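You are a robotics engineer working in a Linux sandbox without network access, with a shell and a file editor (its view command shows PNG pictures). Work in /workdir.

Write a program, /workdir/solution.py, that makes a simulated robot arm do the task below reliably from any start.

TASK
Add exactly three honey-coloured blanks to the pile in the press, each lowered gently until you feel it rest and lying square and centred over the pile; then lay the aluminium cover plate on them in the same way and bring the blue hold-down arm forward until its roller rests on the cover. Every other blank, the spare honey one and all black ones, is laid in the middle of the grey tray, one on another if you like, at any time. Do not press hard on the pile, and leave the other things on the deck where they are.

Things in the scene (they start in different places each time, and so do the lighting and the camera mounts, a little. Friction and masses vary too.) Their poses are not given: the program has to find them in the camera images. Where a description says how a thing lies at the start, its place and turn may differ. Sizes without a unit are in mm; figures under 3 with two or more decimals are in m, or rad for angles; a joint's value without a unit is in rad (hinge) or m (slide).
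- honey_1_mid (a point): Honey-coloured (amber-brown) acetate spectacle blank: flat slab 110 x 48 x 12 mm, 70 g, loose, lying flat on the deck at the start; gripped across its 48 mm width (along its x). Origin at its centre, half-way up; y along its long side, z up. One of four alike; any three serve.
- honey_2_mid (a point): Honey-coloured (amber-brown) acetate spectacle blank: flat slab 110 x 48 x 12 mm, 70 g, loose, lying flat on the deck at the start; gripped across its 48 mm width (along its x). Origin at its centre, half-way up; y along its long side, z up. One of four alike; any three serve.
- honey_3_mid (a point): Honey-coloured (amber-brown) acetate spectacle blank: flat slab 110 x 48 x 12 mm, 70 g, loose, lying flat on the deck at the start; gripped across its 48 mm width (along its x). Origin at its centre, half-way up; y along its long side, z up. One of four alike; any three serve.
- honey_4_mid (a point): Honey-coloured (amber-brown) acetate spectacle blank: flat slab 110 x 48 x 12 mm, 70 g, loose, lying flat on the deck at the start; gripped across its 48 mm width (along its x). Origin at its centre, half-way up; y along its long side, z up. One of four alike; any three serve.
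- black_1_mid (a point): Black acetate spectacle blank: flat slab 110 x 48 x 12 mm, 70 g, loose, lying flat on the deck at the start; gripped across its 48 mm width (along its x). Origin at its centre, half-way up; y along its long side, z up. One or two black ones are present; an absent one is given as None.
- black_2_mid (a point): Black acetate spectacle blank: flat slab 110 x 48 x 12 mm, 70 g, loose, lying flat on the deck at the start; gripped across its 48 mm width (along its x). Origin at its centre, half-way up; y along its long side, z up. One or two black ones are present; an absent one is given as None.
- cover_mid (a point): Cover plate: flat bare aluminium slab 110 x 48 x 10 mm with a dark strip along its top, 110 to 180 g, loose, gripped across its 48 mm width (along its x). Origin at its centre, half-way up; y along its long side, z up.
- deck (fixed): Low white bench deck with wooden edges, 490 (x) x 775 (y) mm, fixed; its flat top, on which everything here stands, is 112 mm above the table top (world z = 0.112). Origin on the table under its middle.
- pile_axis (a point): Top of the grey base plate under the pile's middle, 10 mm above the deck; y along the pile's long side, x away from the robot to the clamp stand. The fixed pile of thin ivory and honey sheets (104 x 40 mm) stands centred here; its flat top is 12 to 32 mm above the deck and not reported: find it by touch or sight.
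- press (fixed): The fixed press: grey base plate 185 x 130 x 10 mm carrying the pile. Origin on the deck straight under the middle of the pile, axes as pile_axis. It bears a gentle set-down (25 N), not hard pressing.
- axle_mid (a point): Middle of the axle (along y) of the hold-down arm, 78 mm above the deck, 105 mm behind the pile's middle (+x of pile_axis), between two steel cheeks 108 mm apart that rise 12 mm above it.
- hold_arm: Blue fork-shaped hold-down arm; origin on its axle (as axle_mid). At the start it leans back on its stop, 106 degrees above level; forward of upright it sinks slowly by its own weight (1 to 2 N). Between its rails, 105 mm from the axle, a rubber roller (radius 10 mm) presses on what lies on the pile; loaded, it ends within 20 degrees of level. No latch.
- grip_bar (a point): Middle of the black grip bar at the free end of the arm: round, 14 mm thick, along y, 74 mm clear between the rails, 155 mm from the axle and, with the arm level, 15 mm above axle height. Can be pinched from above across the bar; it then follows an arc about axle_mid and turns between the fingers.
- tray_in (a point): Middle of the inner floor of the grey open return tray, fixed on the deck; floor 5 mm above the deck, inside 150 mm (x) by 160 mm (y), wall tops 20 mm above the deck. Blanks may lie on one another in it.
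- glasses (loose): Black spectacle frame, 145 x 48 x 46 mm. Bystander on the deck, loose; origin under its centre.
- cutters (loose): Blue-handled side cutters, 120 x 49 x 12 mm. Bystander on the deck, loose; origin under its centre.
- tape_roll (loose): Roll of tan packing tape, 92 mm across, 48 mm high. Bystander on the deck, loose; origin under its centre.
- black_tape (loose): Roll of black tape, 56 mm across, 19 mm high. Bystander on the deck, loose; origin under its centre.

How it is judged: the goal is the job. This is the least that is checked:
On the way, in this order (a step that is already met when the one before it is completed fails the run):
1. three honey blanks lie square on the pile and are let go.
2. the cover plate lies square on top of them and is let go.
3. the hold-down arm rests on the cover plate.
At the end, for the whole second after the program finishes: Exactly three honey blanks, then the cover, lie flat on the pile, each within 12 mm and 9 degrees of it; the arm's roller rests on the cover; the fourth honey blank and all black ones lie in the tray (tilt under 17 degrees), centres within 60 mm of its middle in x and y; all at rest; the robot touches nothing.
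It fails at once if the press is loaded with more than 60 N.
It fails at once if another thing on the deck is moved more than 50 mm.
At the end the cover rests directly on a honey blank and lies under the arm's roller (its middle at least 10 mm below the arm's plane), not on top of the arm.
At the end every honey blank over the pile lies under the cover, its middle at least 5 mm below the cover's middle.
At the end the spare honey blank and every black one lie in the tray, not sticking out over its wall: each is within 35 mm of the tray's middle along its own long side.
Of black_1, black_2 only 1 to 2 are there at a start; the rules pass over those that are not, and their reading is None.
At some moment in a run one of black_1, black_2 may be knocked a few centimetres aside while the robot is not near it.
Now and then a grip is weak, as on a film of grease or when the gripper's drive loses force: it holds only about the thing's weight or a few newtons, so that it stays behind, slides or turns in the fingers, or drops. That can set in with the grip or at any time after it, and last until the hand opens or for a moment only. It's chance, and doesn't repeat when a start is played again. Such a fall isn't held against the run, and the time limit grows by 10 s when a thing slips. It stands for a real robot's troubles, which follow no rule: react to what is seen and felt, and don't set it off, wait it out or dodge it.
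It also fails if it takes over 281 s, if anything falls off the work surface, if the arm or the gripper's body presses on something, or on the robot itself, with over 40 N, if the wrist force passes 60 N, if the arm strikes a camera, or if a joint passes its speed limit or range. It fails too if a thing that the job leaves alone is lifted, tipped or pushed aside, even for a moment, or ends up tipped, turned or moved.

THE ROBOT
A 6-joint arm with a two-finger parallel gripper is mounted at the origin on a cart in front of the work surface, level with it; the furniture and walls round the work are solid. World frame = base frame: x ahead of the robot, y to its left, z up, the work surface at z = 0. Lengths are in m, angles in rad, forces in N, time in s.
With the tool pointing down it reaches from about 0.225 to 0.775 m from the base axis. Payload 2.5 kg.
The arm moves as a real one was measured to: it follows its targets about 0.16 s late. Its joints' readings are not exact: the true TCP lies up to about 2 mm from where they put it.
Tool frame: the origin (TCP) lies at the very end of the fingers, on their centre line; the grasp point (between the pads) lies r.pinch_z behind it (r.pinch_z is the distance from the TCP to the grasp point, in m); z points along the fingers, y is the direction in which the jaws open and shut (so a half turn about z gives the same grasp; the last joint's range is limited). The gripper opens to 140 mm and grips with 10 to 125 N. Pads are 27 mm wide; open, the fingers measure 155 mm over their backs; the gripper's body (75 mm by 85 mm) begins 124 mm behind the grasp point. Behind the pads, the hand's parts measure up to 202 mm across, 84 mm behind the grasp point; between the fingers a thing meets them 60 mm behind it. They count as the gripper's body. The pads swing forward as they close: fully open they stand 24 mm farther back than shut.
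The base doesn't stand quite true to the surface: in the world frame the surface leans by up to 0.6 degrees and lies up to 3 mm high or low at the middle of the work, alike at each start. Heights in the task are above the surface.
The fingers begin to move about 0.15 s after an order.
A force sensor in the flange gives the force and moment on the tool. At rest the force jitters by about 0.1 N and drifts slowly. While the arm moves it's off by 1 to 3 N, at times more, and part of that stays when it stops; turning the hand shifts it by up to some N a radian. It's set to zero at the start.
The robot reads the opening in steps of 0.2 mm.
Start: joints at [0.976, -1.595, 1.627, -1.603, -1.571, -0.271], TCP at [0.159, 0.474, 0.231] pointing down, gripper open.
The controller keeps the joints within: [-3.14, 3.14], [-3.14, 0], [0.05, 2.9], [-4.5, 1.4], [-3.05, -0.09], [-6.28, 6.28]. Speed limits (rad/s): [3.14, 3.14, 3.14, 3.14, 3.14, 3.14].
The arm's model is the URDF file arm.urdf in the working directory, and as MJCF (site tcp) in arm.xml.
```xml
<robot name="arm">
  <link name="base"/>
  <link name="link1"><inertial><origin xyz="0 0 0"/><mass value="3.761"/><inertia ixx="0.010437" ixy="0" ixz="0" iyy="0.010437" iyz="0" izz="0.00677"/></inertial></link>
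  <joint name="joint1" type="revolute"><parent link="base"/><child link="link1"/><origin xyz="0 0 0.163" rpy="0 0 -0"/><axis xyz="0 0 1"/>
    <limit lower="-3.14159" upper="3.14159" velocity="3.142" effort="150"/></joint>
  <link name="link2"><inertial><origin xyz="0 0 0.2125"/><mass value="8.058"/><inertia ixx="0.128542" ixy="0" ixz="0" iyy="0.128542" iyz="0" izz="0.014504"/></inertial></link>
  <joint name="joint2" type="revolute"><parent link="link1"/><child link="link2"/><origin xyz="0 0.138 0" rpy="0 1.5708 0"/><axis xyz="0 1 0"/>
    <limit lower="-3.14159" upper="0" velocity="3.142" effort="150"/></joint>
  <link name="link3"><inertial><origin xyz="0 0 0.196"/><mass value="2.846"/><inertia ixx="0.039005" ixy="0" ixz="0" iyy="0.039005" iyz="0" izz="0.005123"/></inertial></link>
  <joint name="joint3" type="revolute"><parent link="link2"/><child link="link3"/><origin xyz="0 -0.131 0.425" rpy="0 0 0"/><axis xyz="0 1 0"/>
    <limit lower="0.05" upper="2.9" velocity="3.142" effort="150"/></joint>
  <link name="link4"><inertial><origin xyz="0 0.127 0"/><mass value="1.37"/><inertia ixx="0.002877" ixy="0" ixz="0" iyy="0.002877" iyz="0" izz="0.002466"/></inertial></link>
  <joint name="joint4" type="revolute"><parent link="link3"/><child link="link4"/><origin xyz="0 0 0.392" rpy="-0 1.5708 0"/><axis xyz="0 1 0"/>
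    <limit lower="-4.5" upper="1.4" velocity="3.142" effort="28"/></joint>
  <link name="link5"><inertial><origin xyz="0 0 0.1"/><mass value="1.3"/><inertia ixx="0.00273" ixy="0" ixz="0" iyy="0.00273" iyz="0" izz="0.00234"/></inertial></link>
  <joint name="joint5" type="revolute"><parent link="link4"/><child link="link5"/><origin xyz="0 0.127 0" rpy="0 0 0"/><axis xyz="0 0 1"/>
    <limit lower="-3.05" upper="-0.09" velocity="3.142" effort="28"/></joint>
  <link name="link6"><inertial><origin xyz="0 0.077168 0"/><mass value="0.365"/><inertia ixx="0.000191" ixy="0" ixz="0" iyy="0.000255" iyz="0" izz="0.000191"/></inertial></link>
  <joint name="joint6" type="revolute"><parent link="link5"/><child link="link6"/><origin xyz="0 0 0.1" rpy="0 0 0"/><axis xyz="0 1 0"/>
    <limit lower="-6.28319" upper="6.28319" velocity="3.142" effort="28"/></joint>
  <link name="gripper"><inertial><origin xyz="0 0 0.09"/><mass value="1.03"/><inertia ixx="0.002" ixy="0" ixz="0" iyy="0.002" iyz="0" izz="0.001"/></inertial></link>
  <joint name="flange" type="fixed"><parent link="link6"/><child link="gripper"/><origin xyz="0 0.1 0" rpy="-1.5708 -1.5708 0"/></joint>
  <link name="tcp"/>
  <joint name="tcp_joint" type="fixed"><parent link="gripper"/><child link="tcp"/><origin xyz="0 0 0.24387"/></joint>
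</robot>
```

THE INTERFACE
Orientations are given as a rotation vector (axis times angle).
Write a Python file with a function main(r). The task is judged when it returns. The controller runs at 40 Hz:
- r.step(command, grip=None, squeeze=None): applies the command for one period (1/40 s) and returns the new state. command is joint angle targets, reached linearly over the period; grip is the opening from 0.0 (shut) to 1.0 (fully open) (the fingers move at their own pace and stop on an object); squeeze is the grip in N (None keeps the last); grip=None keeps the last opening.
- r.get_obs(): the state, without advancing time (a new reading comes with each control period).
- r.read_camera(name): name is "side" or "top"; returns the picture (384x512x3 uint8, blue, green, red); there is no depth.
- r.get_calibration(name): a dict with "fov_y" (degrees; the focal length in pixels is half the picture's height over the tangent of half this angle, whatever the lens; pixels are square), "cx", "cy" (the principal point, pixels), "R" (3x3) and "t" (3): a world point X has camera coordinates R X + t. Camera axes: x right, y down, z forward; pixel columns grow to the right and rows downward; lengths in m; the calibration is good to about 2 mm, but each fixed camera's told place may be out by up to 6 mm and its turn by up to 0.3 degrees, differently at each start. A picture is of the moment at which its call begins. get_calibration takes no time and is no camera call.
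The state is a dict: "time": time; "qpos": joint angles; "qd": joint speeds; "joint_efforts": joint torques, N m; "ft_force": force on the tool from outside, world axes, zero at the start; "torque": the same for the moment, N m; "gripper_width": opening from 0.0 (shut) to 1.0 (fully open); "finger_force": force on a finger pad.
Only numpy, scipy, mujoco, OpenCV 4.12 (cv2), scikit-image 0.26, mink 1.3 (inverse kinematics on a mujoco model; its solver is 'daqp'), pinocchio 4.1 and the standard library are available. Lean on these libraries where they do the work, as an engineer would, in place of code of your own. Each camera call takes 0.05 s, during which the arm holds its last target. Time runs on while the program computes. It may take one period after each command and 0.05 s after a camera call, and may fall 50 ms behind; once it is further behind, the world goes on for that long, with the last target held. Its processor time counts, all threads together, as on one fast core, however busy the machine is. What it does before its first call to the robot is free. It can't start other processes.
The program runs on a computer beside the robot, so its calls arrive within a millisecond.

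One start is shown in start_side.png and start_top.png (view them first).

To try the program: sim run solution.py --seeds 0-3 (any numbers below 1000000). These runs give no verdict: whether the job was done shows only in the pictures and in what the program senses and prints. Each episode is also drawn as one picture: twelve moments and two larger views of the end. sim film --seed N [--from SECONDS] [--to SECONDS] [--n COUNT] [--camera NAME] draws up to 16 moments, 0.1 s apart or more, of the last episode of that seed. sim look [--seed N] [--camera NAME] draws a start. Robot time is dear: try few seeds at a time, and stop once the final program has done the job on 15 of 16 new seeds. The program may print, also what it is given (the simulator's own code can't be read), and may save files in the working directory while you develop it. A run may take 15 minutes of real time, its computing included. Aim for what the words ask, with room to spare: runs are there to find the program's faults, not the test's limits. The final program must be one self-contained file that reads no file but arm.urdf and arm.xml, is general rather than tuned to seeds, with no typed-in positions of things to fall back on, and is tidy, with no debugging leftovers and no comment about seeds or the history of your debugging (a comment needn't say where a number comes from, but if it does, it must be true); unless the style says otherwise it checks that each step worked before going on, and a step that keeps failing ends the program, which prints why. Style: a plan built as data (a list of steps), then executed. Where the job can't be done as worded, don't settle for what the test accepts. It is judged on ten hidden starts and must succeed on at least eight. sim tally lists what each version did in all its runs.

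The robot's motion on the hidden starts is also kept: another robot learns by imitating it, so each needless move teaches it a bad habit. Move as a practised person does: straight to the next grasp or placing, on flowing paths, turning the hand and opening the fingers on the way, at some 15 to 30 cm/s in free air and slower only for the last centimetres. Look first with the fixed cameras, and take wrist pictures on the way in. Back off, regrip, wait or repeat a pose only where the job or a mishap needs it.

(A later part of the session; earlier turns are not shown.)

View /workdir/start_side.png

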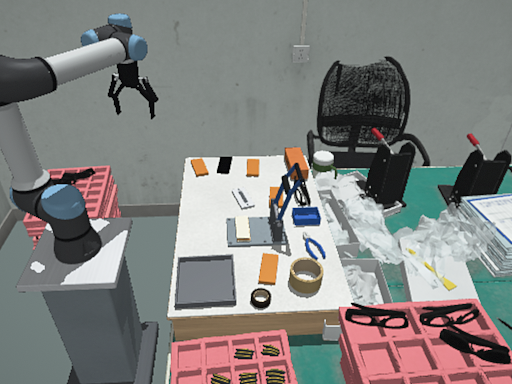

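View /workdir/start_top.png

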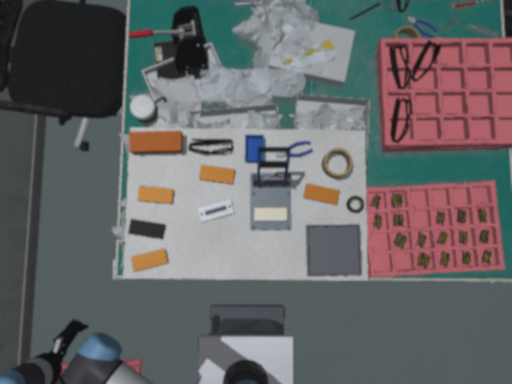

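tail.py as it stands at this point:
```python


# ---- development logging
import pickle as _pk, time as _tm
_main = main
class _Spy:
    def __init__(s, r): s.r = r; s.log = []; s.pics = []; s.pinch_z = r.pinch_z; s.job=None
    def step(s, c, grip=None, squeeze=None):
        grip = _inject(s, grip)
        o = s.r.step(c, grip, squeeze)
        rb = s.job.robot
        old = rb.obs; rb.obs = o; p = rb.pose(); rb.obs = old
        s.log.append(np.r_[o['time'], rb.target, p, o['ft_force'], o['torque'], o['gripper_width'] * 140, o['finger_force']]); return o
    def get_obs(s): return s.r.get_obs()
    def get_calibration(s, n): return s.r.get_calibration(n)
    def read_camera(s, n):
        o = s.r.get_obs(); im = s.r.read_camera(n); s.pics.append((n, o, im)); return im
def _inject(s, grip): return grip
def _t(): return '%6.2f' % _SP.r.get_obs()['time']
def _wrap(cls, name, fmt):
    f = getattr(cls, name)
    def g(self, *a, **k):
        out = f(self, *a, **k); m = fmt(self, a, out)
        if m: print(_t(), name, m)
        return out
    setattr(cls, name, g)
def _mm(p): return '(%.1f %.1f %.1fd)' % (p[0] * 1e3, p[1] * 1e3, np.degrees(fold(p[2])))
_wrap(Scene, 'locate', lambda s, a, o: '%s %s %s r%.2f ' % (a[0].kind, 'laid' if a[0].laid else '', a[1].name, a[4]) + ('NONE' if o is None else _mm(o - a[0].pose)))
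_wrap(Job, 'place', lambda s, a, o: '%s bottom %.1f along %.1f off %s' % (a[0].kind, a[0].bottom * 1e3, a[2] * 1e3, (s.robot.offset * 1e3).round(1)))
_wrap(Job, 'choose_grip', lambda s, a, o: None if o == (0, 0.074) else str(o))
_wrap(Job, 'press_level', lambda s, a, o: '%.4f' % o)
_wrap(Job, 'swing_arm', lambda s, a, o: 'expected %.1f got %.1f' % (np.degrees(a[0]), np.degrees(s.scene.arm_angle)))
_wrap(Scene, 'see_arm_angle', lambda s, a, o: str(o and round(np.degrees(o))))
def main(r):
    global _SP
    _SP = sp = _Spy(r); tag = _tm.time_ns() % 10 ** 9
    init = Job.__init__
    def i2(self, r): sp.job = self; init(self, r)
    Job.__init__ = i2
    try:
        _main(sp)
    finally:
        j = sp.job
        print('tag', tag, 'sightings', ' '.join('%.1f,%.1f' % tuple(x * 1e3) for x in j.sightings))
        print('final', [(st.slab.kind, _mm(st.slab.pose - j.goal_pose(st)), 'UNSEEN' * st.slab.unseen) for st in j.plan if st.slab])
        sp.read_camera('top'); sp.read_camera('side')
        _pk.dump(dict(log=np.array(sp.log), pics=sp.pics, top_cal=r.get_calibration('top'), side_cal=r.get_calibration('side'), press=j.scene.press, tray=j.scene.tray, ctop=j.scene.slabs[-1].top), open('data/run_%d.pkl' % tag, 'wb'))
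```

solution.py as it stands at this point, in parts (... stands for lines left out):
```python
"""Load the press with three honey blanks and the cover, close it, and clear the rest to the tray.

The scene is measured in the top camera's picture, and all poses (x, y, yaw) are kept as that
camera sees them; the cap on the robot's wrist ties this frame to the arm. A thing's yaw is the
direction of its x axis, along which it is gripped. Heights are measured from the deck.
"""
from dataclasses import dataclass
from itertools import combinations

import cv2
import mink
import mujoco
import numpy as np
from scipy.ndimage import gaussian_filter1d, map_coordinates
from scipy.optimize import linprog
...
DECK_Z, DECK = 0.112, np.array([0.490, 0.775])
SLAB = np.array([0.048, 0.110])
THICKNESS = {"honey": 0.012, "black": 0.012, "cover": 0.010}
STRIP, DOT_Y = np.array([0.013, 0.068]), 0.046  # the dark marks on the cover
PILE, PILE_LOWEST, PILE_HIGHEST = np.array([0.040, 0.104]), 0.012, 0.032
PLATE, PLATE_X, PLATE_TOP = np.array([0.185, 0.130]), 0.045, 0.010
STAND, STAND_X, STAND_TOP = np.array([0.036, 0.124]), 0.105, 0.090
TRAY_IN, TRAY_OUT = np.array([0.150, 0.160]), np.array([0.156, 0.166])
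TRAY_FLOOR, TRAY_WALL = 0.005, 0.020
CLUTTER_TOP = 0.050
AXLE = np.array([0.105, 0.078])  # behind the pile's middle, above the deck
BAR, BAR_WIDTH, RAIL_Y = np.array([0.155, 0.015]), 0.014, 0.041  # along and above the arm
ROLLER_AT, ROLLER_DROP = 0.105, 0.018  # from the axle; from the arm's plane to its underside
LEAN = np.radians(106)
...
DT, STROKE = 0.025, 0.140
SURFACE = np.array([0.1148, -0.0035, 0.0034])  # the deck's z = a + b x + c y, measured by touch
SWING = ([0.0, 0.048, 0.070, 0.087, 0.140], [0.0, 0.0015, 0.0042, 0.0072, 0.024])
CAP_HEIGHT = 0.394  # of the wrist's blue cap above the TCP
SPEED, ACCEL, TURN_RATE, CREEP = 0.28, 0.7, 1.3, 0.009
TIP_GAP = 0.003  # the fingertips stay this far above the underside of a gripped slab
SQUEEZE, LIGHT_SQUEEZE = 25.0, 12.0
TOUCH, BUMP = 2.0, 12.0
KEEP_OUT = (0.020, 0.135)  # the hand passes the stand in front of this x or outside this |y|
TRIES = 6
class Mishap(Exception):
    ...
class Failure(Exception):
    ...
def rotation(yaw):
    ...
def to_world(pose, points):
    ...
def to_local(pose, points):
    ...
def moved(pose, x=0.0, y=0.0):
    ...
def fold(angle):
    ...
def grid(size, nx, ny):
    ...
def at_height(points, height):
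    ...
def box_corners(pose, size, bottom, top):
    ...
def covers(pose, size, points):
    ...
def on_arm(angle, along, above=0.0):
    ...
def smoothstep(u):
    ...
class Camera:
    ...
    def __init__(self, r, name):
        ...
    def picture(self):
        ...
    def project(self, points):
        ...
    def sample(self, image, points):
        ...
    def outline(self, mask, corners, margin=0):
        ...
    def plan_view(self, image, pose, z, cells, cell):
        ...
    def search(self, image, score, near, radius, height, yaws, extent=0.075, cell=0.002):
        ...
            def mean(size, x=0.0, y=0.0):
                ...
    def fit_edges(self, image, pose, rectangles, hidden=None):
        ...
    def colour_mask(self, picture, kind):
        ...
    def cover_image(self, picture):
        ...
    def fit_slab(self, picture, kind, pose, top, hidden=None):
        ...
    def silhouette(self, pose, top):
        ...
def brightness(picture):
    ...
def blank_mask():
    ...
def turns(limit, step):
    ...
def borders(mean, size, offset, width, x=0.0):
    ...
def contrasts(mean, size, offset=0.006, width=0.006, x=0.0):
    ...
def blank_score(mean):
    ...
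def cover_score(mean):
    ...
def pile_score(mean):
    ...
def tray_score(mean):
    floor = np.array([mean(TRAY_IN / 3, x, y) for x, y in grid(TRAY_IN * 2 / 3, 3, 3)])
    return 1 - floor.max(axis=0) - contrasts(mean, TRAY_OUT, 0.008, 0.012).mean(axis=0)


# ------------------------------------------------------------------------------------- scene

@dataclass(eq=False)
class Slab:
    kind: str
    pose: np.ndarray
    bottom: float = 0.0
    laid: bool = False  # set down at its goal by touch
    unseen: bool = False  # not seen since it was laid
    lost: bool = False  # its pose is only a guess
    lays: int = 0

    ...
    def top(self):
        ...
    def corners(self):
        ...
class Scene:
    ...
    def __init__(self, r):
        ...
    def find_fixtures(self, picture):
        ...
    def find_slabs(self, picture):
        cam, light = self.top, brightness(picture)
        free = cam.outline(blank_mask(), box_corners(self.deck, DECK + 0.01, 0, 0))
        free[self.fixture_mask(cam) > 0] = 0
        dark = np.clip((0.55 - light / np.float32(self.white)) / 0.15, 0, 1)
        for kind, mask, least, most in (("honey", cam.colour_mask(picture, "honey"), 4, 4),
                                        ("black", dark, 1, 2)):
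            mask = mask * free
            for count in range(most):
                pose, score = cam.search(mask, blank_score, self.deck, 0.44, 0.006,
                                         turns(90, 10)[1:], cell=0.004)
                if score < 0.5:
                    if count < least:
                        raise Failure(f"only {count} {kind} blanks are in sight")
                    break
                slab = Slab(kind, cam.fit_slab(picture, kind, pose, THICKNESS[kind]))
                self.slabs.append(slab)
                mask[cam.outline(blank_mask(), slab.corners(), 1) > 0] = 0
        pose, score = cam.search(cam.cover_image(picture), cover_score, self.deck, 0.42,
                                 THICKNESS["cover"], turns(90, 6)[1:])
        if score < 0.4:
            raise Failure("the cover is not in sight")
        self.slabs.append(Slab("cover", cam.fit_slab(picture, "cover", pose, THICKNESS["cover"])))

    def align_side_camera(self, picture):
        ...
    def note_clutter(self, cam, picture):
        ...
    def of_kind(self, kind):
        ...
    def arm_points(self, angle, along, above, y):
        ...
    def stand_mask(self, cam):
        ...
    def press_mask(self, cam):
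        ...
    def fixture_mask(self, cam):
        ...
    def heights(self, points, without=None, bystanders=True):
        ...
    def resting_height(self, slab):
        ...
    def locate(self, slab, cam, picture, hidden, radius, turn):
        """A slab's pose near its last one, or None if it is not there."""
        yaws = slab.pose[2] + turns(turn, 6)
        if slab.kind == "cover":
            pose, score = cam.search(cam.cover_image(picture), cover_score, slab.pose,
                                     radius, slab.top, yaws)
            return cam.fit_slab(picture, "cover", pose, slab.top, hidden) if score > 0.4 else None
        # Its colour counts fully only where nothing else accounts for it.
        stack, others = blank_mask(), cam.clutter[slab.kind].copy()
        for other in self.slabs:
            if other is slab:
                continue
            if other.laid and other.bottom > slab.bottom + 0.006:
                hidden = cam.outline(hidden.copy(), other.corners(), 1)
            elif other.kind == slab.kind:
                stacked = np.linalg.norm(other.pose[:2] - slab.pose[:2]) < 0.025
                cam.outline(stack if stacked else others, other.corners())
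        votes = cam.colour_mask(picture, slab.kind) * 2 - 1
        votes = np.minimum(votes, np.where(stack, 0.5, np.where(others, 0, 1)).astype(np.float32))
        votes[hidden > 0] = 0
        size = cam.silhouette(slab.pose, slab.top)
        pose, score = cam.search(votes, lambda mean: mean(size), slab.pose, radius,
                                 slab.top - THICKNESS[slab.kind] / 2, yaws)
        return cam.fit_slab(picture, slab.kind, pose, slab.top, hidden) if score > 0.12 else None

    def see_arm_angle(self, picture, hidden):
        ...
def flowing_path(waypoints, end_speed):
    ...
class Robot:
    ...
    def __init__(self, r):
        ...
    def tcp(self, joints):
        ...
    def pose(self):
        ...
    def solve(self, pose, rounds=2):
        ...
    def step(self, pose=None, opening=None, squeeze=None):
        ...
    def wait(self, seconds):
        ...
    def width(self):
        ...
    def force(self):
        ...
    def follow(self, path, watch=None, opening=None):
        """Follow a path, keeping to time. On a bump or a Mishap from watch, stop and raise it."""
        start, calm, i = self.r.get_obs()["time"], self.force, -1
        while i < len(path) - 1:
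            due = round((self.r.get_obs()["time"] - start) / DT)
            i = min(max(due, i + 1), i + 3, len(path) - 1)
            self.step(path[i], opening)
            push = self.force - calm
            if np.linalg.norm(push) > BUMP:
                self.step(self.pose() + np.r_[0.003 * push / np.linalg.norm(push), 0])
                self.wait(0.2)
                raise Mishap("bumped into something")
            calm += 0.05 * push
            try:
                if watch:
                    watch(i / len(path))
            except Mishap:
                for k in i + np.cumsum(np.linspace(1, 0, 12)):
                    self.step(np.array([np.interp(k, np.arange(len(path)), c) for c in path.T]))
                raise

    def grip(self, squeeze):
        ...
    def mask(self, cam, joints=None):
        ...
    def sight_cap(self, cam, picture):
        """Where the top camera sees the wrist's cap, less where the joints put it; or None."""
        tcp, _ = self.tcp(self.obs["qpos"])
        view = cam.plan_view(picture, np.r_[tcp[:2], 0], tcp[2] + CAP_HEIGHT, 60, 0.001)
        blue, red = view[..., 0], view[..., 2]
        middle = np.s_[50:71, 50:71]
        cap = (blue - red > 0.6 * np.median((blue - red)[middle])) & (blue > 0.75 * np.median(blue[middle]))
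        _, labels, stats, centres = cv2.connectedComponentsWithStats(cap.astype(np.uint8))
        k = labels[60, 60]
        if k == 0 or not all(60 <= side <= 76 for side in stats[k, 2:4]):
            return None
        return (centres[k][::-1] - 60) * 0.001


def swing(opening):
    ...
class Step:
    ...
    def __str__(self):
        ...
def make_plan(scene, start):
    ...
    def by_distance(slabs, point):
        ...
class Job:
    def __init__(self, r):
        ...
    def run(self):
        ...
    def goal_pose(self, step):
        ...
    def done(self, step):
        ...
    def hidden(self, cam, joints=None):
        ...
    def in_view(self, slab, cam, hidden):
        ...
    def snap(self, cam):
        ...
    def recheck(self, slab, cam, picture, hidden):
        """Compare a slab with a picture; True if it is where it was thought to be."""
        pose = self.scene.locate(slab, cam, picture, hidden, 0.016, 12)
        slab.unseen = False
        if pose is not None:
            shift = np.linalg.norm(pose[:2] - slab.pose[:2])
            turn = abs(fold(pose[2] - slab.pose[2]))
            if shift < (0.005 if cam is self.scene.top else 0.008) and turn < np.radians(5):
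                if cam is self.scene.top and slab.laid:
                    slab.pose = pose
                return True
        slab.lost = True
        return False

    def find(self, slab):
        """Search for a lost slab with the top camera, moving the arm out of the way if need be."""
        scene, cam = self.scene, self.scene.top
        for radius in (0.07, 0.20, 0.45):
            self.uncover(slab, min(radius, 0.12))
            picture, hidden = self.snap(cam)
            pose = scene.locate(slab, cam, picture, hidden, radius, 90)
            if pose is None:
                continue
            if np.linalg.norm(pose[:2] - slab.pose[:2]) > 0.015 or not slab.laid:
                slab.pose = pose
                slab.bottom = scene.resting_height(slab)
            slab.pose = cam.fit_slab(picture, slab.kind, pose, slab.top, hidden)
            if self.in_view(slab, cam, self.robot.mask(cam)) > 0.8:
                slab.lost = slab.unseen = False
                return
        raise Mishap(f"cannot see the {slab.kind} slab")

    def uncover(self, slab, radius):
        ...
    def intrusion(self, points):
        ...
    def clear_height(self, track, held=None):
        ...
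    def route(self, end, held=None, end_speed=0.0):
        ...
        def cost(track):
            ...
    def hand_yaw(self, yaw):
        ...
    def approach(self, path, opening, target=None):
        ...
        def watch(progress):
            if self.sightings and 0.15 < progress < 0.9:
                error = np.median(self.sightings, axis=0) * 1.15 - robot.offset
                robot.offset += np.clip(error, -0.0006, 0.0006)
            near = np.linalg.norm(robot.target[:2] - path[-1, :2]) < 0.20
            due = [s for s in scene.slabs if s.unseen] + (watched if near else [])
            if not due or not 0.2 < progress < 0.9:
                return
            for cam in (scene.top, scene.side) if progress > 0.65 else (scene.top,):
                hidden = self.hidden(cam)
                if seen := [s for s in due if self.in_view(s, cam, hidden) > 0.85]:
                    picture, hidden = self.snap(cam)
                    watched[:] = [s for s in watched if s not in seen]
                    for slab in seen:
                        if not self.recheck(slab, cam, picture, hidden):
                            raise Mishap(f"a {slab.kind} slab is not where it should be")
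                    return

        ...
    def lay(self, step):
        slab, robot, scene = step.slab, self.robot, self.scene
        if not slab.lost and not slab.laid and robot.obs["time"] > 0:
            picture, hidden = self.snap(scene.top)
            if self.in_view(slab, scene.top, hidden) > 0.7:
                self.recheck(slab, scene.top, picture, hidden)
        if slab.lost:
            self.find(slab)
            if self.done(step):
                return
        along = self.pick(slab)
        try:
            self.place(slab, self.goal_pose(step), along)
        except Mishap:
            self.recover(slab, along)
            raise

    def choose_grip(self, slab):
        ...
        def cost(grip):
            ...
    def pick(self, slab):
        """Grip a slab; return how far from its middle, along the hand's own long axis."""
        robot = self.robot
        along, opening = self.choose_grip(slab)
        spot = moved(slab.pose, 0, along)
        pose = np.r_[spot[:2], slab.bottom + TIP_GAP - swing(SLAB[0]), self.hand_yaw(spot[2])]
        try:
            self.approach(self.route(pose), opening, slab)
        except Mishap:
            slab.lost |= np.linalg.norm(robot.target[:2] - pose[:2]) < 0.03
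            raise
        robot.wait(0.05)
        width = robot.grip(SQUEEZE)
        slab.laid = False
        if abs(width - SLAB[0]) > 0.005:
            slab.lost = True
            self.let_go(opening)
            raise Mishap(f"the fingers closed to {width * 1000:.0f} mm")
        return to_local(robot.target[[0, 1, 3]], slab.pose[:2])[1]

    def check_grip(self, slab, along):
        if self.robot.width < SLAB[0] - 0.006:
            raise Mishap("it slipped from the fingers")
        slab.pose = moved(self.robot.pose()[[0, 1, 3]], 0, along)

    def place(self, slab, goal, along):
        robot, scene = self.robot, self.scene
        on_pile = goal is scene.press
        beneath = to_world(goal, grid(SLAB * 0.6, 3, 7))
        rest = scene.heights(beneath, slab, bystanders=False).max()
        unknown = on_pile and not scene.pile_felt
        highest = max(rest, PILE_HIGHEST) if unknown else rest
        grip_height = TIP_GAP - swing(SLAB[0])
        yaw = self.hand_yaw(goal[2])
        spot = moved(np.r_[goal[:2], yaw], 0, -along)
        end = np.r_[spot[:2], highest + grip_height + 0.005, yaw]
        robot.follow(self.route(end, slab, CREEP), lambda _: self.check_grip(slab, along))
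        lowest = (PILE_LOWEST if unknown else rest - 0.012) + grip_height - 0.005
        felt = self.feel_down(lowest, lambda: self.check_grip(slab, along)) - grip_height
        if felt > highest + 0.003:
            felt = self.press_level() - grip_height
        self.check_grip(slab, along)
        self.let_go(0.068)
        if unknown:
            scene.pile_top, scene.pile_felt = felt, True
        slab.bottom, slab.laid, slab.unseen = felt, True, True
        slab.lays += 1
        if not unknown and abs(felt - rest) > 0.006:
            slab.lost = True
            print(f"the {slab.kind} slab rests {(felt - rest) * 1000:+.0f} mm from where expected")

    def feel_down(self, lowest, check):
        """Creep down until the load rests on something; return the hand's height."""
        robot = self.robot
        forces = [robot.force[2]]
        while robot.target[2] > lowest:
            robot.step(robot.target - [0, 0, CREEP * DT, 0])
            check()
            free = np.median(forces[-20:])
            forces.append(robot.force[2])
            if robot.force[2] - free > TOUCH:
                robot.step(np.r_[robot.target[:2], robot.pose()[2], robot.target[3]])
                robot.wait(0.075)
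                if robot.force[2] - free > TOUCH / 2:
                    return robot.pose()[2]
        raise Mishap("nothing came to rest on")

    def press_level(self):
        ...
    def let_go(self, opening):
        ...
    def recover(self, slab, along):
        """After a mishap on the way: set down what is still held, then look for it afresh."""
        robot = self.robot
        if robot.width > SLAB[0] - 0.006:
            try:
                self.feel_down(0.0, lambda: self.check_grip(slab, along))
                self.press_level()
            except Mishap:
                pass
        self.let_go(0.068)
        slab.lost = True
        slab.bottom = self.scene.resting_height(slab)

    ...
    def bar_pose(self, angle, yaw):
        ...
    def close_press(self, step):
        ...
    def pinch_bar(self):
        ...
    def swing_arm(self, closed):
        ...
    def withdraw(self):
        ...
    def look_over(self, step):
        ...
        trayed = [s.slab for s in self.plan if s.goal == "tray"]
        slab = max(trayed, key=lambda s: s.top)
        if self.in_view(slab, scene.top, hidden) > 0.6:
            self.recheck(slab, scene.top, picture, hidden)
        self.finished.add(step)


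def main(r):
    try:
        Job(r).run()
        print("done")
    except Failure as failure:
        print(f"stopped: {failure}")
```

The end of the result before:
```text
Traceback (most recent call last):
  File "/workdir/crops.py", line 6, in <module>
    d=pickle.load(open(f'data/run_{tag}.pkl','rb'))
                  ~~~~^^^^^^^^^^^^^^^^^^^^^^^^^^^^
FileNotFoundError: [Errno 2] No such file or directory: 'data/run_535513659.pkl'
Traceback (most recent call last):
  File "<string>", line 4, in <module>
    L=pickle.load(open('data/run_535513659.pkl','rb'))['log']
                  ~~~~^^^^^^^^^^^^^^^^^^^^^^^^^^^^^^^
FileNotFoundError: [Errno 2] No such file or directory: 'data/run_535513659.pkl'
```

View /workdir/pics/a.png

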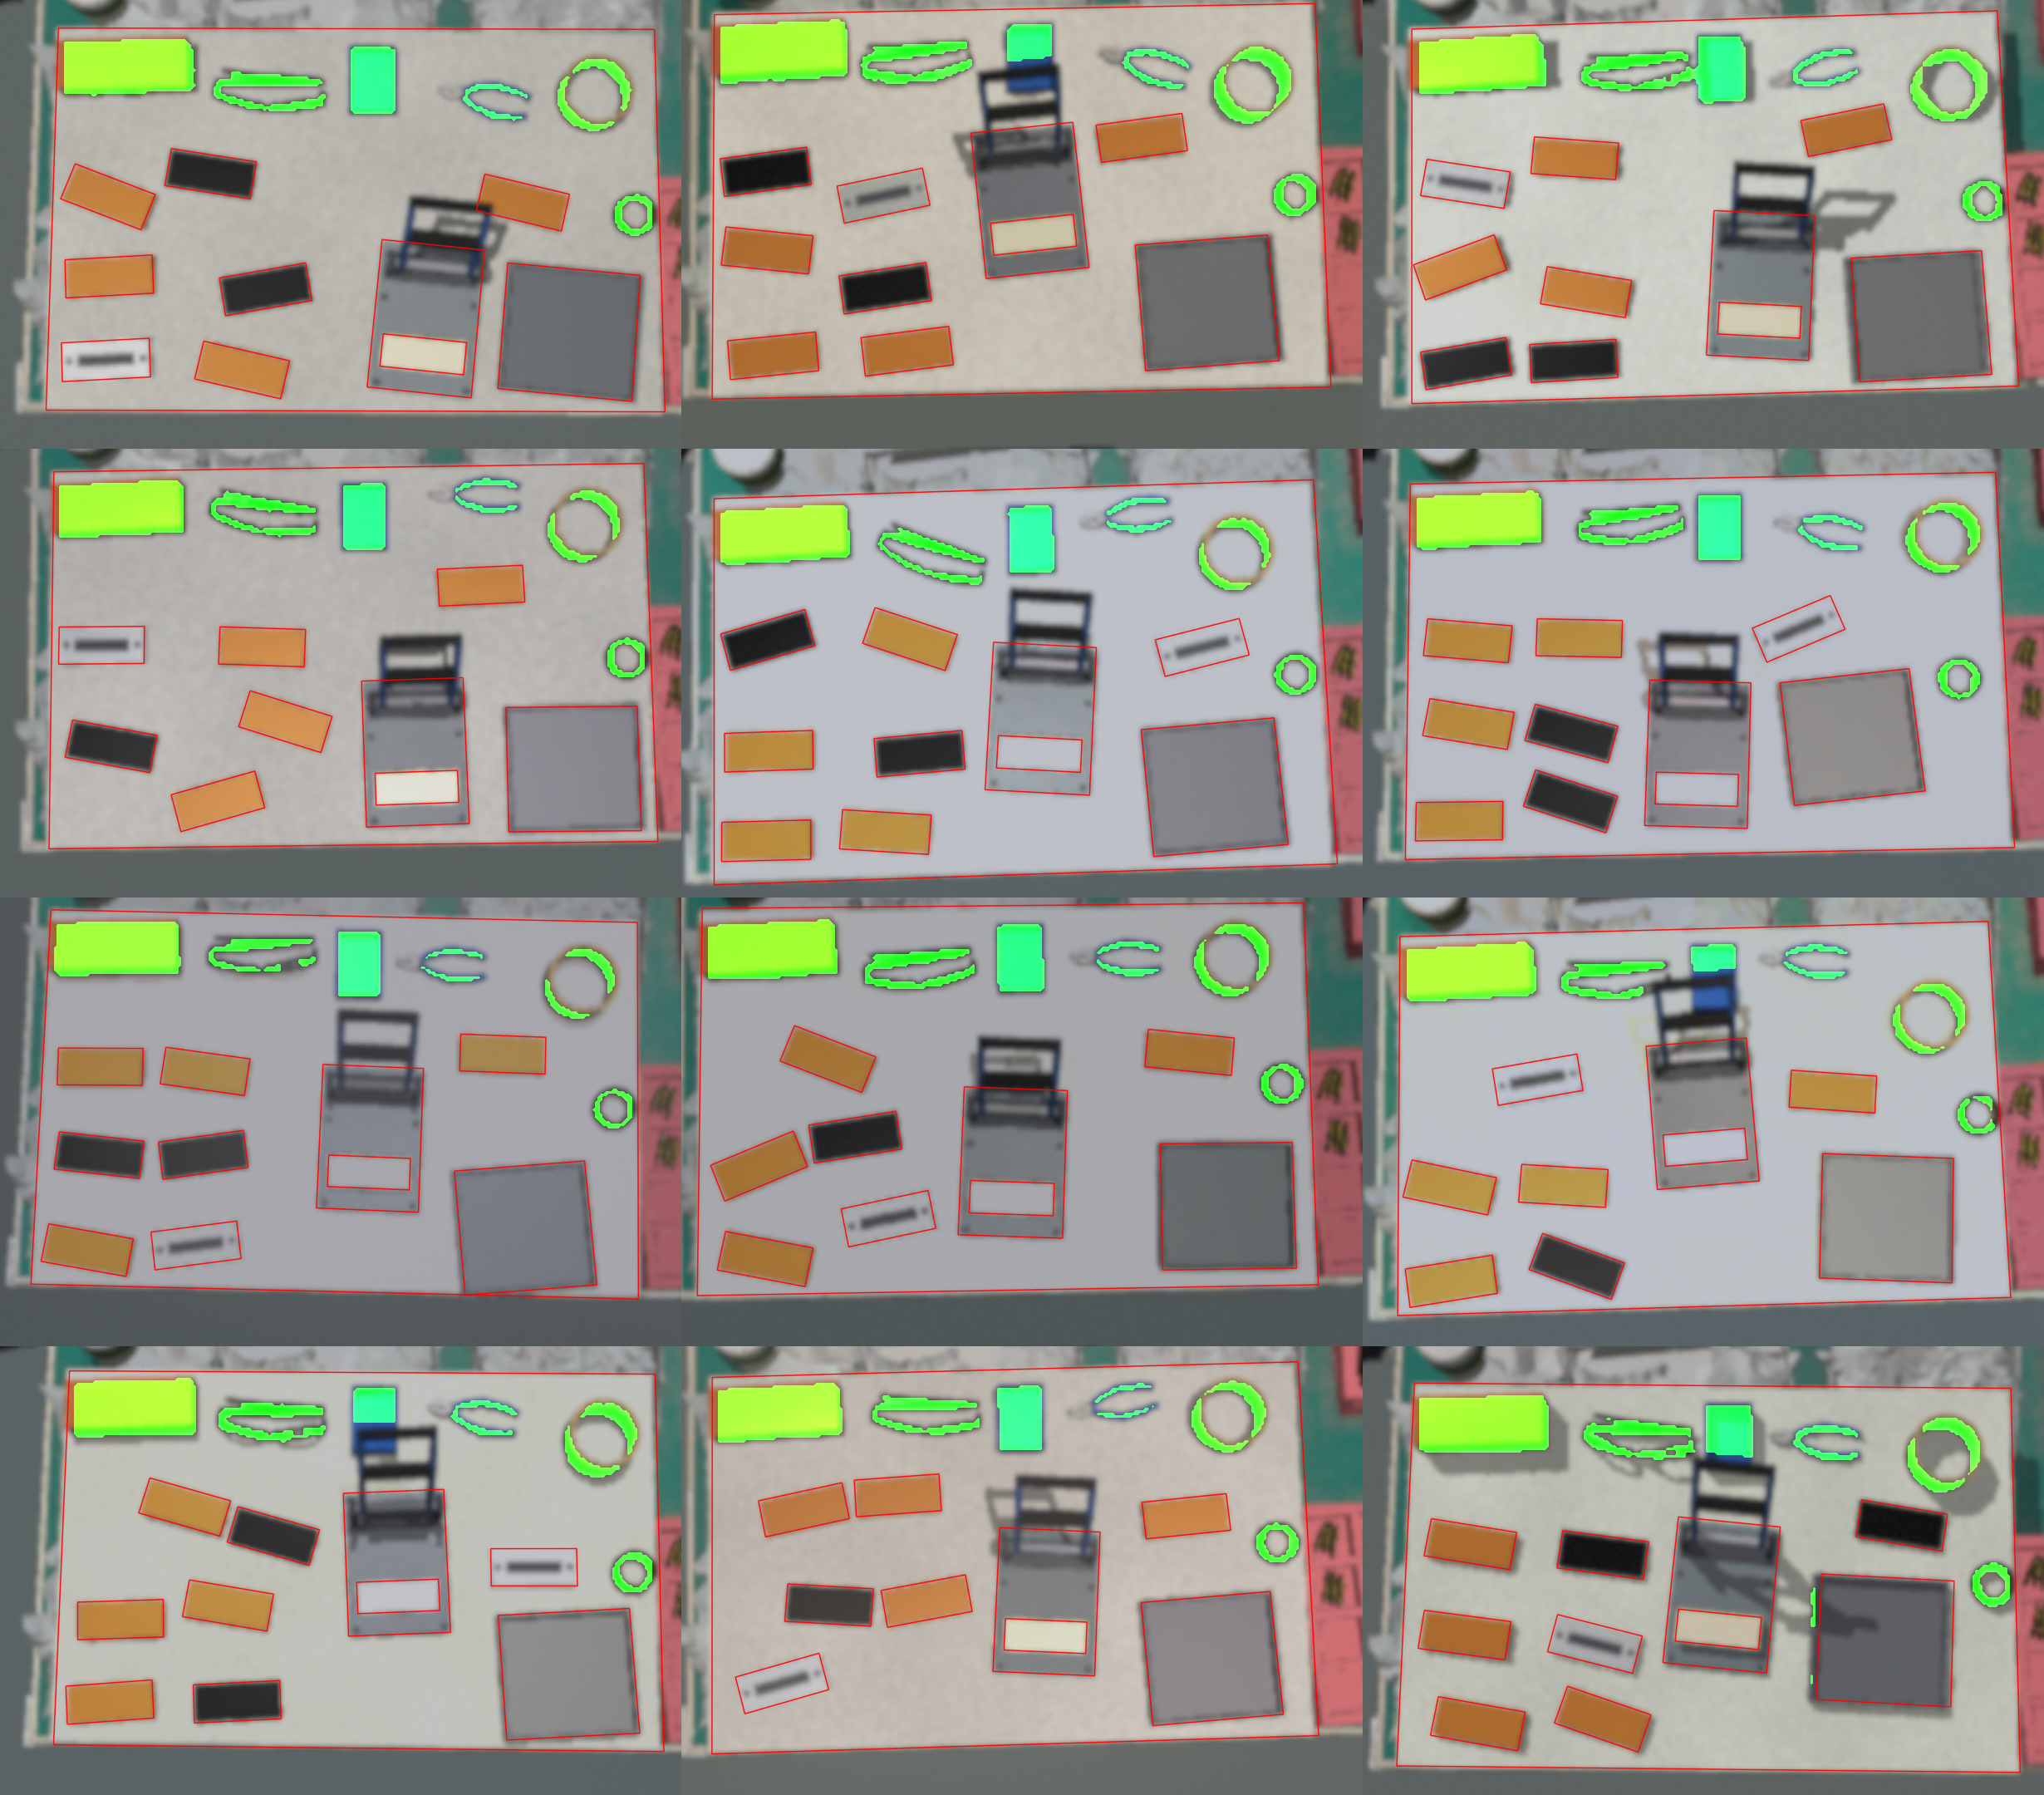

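```bash
cd /workdir; sim film --seed 1 --from 41 --to 46 --n 9 --camera top; sim film --seed 0 --from 48.5 --to 53.4 --n 9 --camera side; ls pics
```

View /workdir/pics/film_15_0.png

```text
picture: /workdir/pics/part_0_1.png
picture: /workdir/pics/part_1_0.png
a.png
film_13_0.png
film_15_0.png
film_15_1.png
look_1.png
look_2.png
look_3.png
look_4.png
part_0_1.png
part_1_0.png
r0.png
r1.png
r2.png
rs.png
```

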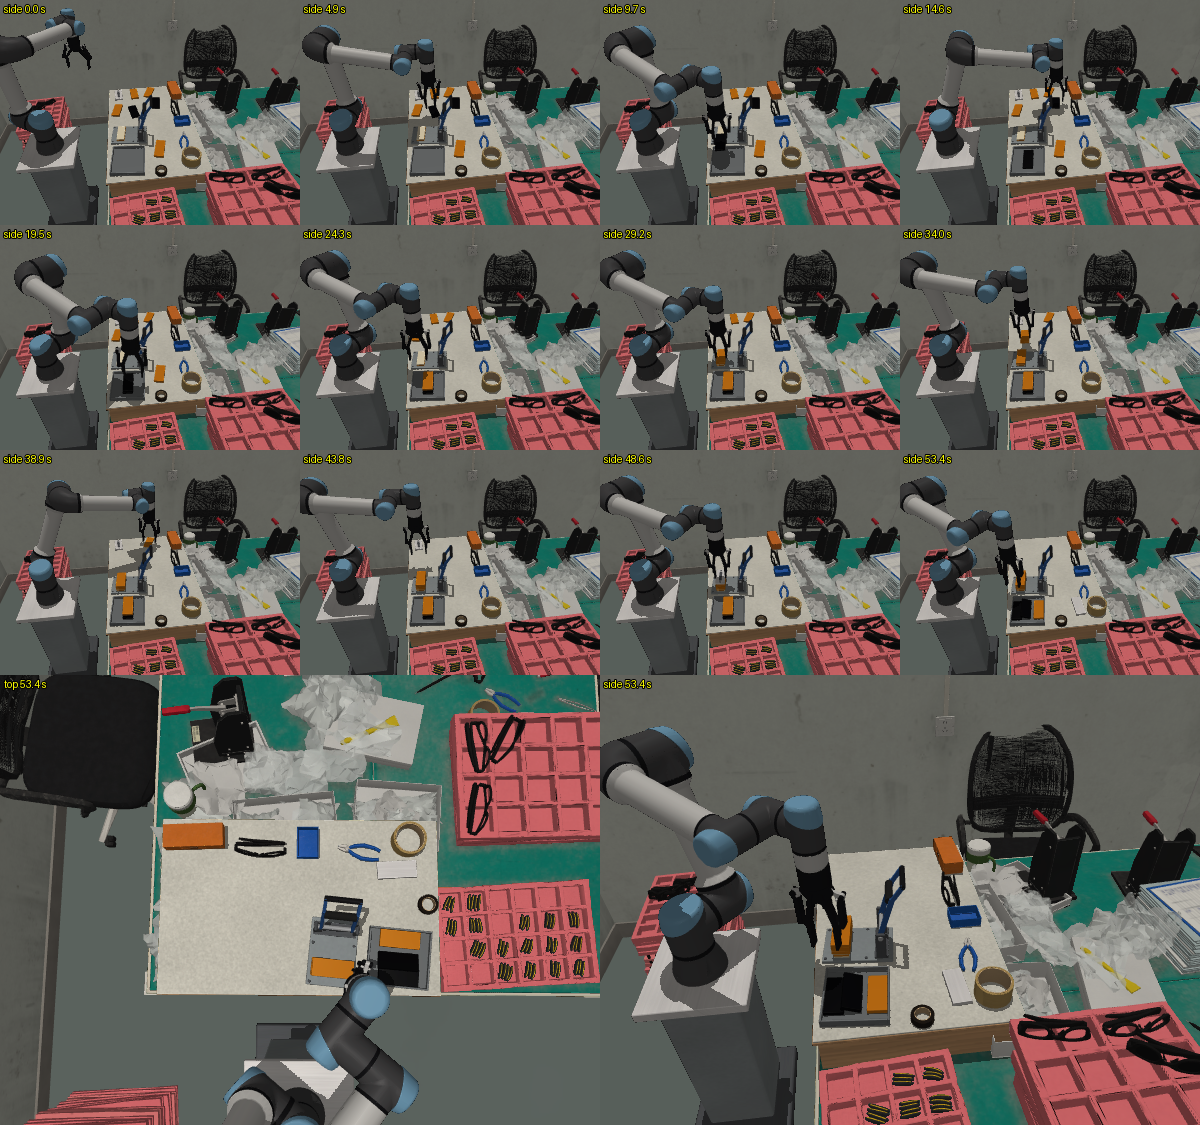

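View /workdir/pics/part_0_1.png

View /workdir/pics/part_1_0.png

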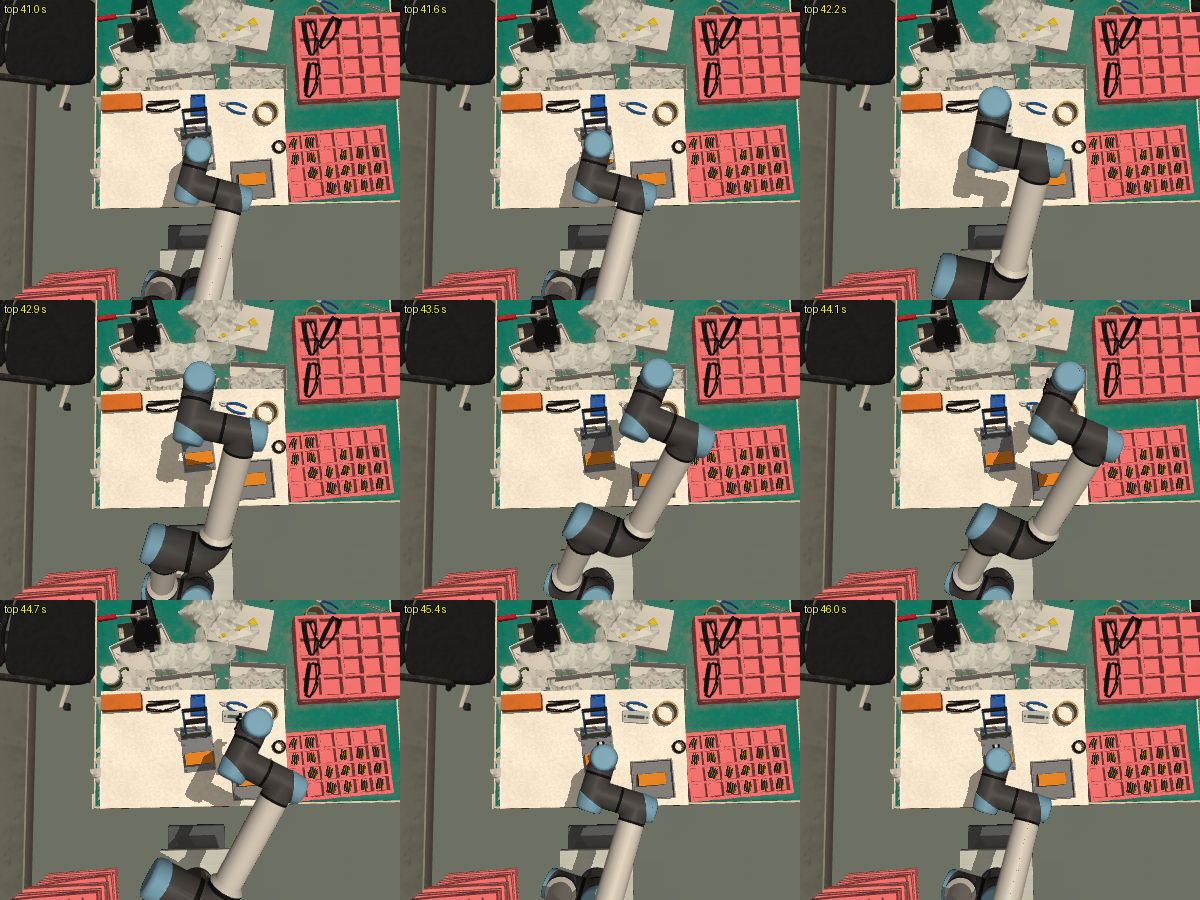

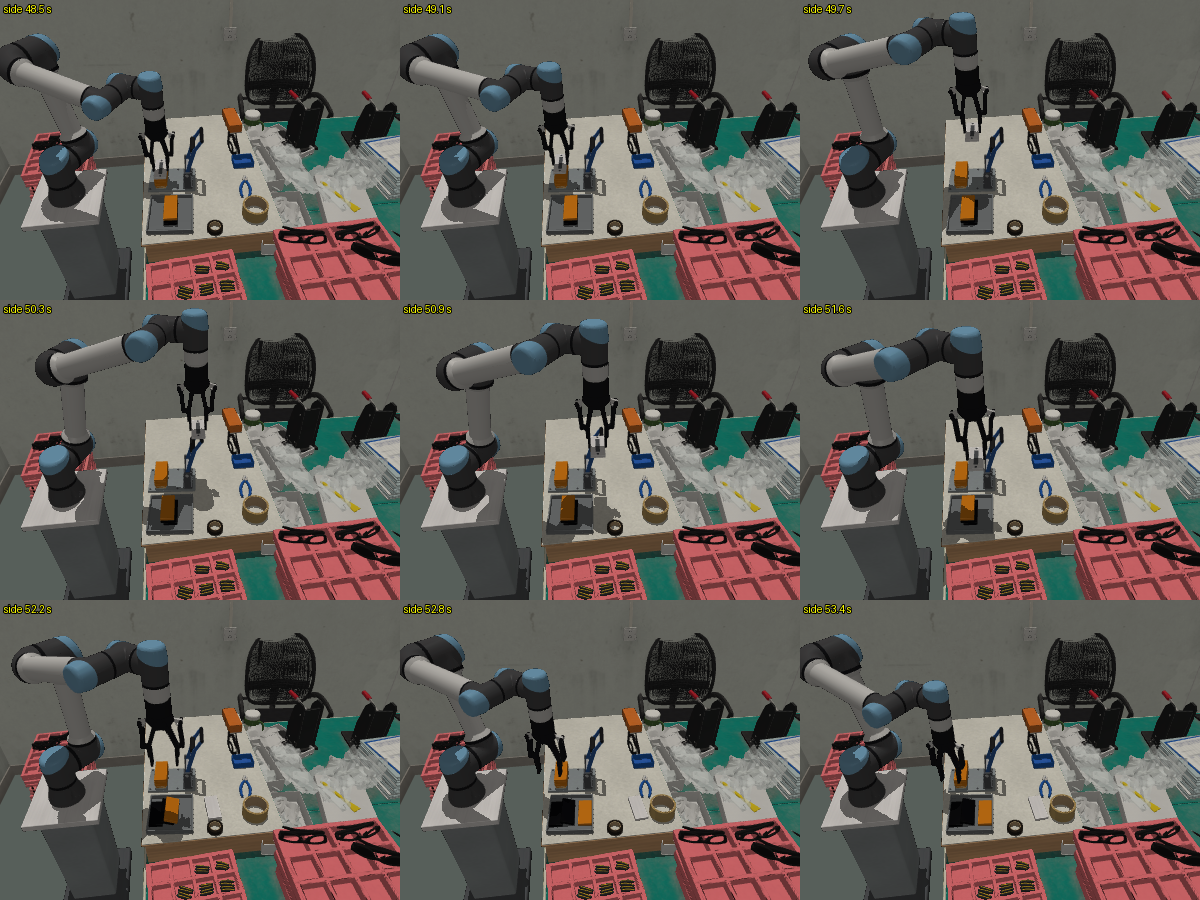

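```bash
cd /workdir; python3 - <<'E'
s=open('solution.py').read()
def rep(a,b):
    global s
    assert s.count(a)==1,(s.count(a),a); s=s.replace(a,b)
rep('''            self.step(path[i], opening)
''','''            self.step(path[i], opening if i > len(path) / 3 else None)
''')
rep('''        """Follow a path, keeping to time. On a bump or a Mishap from watch, stop and raise it."""''',
'''        """Follow a path, keeping to time, and set the opening once well clear of the start.

        On a bump, or a Mishap from watch, come to a stop and raise it.
        """''')
rep("0.003 * push","0.008 * push")
rep("if score < 0.4:\n","if score < COVER_MATCH:\n")
rep('''            return cam.fit_slab(picture, "cover", pose, slab.top, hidden) if score > 0.4 else None''',
'''            if score < COVER_MATCH:
                return None
            return cam.fit_slab(picture, "cover", pose, slab.top, hidden)''')
rep("TRIES = 6\n","TRIES = 6\nCOVER_MATCH = 0.7  # the least cover_score that is taken for the cover\n")
rep('''    lays: int = 0
''','''    strayed: bool = False  # it has been lost, so it may not lie flat
    lays: int = 0
''')
rep('''            shift = np.linalg.norm(pose[:2] - slab.pose[:2])
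            turn = abs(fold(pose[2] - slab.pose[2]))
            if shift < (0.005 if cam is self.scene.top else 0.008) and turn < np.radians(5):
''','''            shift = np.abs(pose[:2] - slab.pose[:2])
            allowed = (0.006, 0.006) if cam is self.scene.top else (0.007, 0.012)
            if np.all(shift < allowed) and abs(fold(pose[2] - slab.pose[2])) < np.radians(5):
''')
rep('''                slab.lost = slab.unseen = False
''','''                slab.lost, slab.unseen, slab.strayed = False, False, True
''')
rep('''            near = np.linalg.norm(robot.target[:2] - path[-1, :2]) < 0.20
            due = [s for s in scene.slabs if s.unseen] + (watched if near else [])
            if not due or not 0.2 < progress < 0.9:
                return
''','''            if not 0.2 < progress < 0.9:
                return
            due = [s for s in scene.slabs if s.unseen]
            if watched and np.linalg.norm(robot.target[:2] - path[-1, :2]) < 0.22:
                # Look at the last moment before the arm comes in the way.
                if self.in_view(target, scene.top, robot.mask(scene.top, robot.joints)) < 0.85:
                    due += watched
            if not due:
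                return
''')
rep('''if seen := [s for s in due if self.in_view(s, cam, hidden) > 0.85]:''','''if seen := [s for s in due if self.in_view(s, cam, hidden) > (0.85 if s.laid else 0.7)]:''')
rep('''        try:
            self.approach(self.route(pose), opening, slab)
        except Mishap:
            slab.lost |= np.linalg.norm(robot.target[:2] - pose[:2]) < 0.03
            raise
''','''        try:
            if slab.strayed:
                self.approach(self.route(pose + [0, 0, 0.026, 0], None, 2 * CREEP), opening, slab)
                self.feel_for_grip(pose[2], opening)
            else:
                self.approach(self.route(pose), opening, slab)
        except Mishap:
            slab.lost |= np.linalg.norm(robot.target[:2] - pose[:2]) < 0.03
            raise
''')
rep('''    def check_grip(self''','''    def feel_for_grip(self, height, opening):
        """Lower the open fingers to a height; if they touch, leave them room to swing shut."""
        robot = self.robot
        touched = self.feel_down(height, 1.6 * CREEP)
        if touched is not None:
            if touched > height + 0.008:
                raise Mishap("a finger came down on something")
            robot.step(np.r_[robot.target[:2], touched + swing(opening) - swing(SLAB[0]), robot.target[3]])

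    def check_grip(self''')
rep('''        felt = self.feel_down(lowest, lambda: self.check_grip(slab, along)) - grip_height
''','''        touched = self.feel_down(lowest, CREEP, lambda: self.check_grip(slab, along))
        if touched is None:
            raise Mishap("felt nothing for it to rest on")
        felt = touched - grip_height
''')
rep('''    def feel_down(self, lowest, check):
        """Creep down until the load rests on something; return the hand's height."""''','''    def feel_down(self, lowest, speed, check=None):
        """Creep down until something is touched and return the hand's height there, or None."""''')
rep('''[0, 0, CREEP * DT, 0])
            check()
''','''[0, 0, speed * DT, 0])
            if check:
                check()
''')
rep('''        raise Mishap("nothing came to rest on")''','''        return None''')
rep('''            try:
                self.feel_down(0.0, lambda: self.check_grip(slab, along))
''','''            with suppress(Mishap):
                self.feel_down(0.0, 1.6 * CREEP, lambda: self.check_grip(slab, along))
''')
rep('''            except Mishap:
                pass
''','')
rep("from dataclasses","from contextlib import suppress\nfrom dataclasses")
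open('solution.py','w').write(s)
s=open('tail.py').read()
rep("        sp.read_camera('top'); sp.read_camera('side')\n","        try: sp.read_camera('top'); sp.read_camera('side')\n        except BaseException: pass\n")
rep("top_cal=r.get_calibration('top'), side_cal=r.get_calibration('side')","top_cal=cals[0], side_cal=cals[1]")
rep("    init = Job","    cals = r.get_calibration('top'), r.get_calibration('side')\n    init = Job")
rep("+ ('NONE'","+ 'sc %.2f ' % _SC[0] + ('NONE'")
rep("def main(r):","_SC = [0]\n_wrap(Camera, 'search', lambda s, a, o: _SC.__setitem__(0, o[1]))\ndef main(r):")
open('tail.py','w').write(s)
E
cat solution.py tail.py > dev.py; sim run dev.py --seeds 1-2
```

```text
seed 1: ran (49.3 s, 0.88 s of it while the program computed)
  peaks (forces smoothed over 0.04 s; joint_speed as a share of its limit): {'wrist_N': 11.31, 'joint_speed': 0.46}
  printed:
      2.50 locate black  top r0.02 sc 0.53 (-0.0 0.1 -0.1d)
      6.75 place black bottom 5.3 along 0.0 off [-6.3  5.6]
      6.80 locate black  top r0.02 sc 0.52 (0.1 -0.0 -0.1d)
      7.90 locate black laid top r0.02 sc 0.79 (2.4 1.8 0.9d)
      8.62 locate black  top r0.02 sc 0.51 (0.1 -0.1 -0.1d)
     13.95 place black bottom 17.3 along 0.0 off [-6.1  6.6]
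     14.00 locate honey  top r0.02 sc 0.77 (0.2 0.1 -0.5d)
     15.12 locate black laid side r0.02 sc 0.48 (1.2 -5.7 -0.2d)
     18.57 place honey bottom 29.3 along 0.0 off [-6.   7.2]
     18.62 locate honey  top r0.02 sc 0.75 (0.1 0.1 -0.2d)
     19.70 locate honey laid top r0.02 sc 0.86 (2.0 1.4 0.4d)
     24.77 place honey bottom 23.1 along 0.0 off [-5.9  7.2]
     24.82 locate honey  top r0.02 sc 0.70 (0.1 0.5 0.1d)
     25.75 locate honey laid top r0.02 sc 0.86 (1.7 0.2 0.4d)
     30.25 place honey bottom 35.2 along 0.0 off [-5.9  7.2]
     30.30 locate honey  top r0.02 sc 0.69 (-0.0 0.3 0.4d)
     31.25 locate honey laid top r0.02 sc 0.45 (1.5 -0.3 0.6d)
     35.95 place honey bottom 47.2 along 0.0 off [-5.9  6.9]
     36.00 locate cover  top r0.02 sc 1.23 (-0.0 0.0 0.0d)
     36.92 locate honey laid top r0.02 sc 0.44 (1.5 -0.3 0.7d)
     40.83 place cover bottom 59.3 along 0.0 off [-5.9  6.8]
     42.05 locate cover laid side r0.02 sc 1.11 (1.1 1.8 0.2d)
     46.73 swing_arm expected 5.1 got 1.6
     47.85 see_arm_angle 6
     47.90 locate honey laid top r0.02 sc 0.91 (-0.5 0.4 -0.1d)
    done
    tag 528228282 sightings -5.5,4.8 -4.8,7.9 -5.2,6.2 -5.4,5.3 -4.8,7.9 -4.8,7.9 -5.1,6.2 -5.1,6.0 -5.5,5.4 -5.0,5.9 -5.4,5.3 -5.0,5.8 -5.5,5.4 -5.4,5.7
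    final [('black', '(2.5 1.6 0.9d)', ''), ('black', '(0.1 -0.1 0.0d)', ''), ('honey', '(1.7 1.7 0.4d)', ''), ('honey', '(1.9 0.2 0.4d)', ''), ('honey', '(1.7 -0.3 0.6d)', ''), ('honey', '(1.6 -0.4 0.7d)', ''), ('cover', '(0.1 -0.0 0.0d)', '')]
seed 2: ran (57.3 s, 1.0 s of it while the program computed)
  peaks (forces smoothed over 0.04 s; joint_speed as a share of its limit): {'wrist_N': 14.84, 'joint_speed': 0.38}
  printed:
      2.15 locate black  top r0.02 sc 0.37 (0.0 0.0 0.0d)
    4.0 s, lay black in the tray: it slipped from the fingers
      5.58 locate black  top r0.07 sc 0.38 (3.5 1.0 0.5d)
      6.12 locate black  top r0.02 sc 0.37 (-0.0 -0.0 -0.0d)
     12.85 place black bottom 5.0 along 0.0 off [0.2 5.5]
     12.90 locate black  top r0.02 sc 0.49 (0.0 -0.0 -0.0d)
     14.03 locate black laid top r0.02 sc 0.90 (3.5 0.6 2.2d)
     14.40 locate black  top r0.02 sc 0.49 (-0.0 -0.0 0.0d)
     19.02 place black bottom 17.2 along 0.0 off [1.4 5.1]
     19.07 locate honey  top r0.02 sc 0.74 (0.5 0.0 0.3d)
     20.27 locate black laid side r0.02 sc 0.45 (6.4 -7.8 1.5d)
     23.90 place honey bottom 29.3 along 0.0 off [1.8 5.1]
     23.95 locate honey  top r0.02 sc 0.72 (-0.0 0.0 -0.1d)
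     25.10 locate honey laid top r0.02 sc 0.81 (2.8 1.8 1.5d)
     30.85 place honey bottom 18.3 along 0.0 off [1.9 5.1]
     30.90 locate honey  top r0.02 sc 0.74 (0.2 0.1 0.7d)
     31.85 locate honey laid top r0.02 sc 0.76 (2.9 -0.7 1.6d)
     36.42 place honey bottom 30.3 along 0.0 off [1.9 5.1]
     36.48 locate honey  top r0.02 sc 0.71 (0.1 0.0 -0.0d)
     37.42 locate honey laid top r0.02 sc 0.35 (2.9 -1.1 0.6d)
     42.33 place honey bottom 42.4 along 0.0 off [1.9 5.1]
     42.38 locate cover  top r0.02 sc 1.23 (0.0 -0.0 -0.1d)
     43.33 locate honey laid top r0.02 sc 0.36 (2.9 -0.3 0.9d)
     48.58 place cover bottom 54.4 along 0.0 off [1.9 5.1]
     49.83 locate cover laid side r0.02 sc 1.23 (4.2 -3.5 2.0d)
     54.73 swing_arm expected 2.4 got -1.8
     55.85 see_arm_angle 2
     55.90 locate honey laid top r0.02 sc 0.91 (-2.8 3.2 -0.0d)
    done
    tag 520843127 sightings 0.1,5.4 0.8,4.5 -0.2,4.7 2.3,4.5 1.8,3.4 1.6,3.4 2.2,4.5 2.3,4.4 1.7,3.3 1.8,4.6 1.1,3.2 1.8,4.6 1.3,3.0 1.7,4.6 1.2,3.1 0.7,4.9
    final [('black', '(3.7 0.5 2.2d)', ''), ('black', '(0.1 -0.2 0.0d)', ''), ('honey', '(0.1 4.8 1.4d)', ''), ('honey', '(3.1 -0.8 1.6d)', ''), ('honey', '(3.1 -1.2 0.6d)', ''), ('honey', '(3.1 -0.4 0.9d)', ''), ('cover', '(0.2 -0.1 0.0d)', '')]
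seed 1 drawn, picture: /workdir/pics/film_17_1.png
seed 2 drawn, picture: /workdir/pics/film_17_2.png
2 run
```

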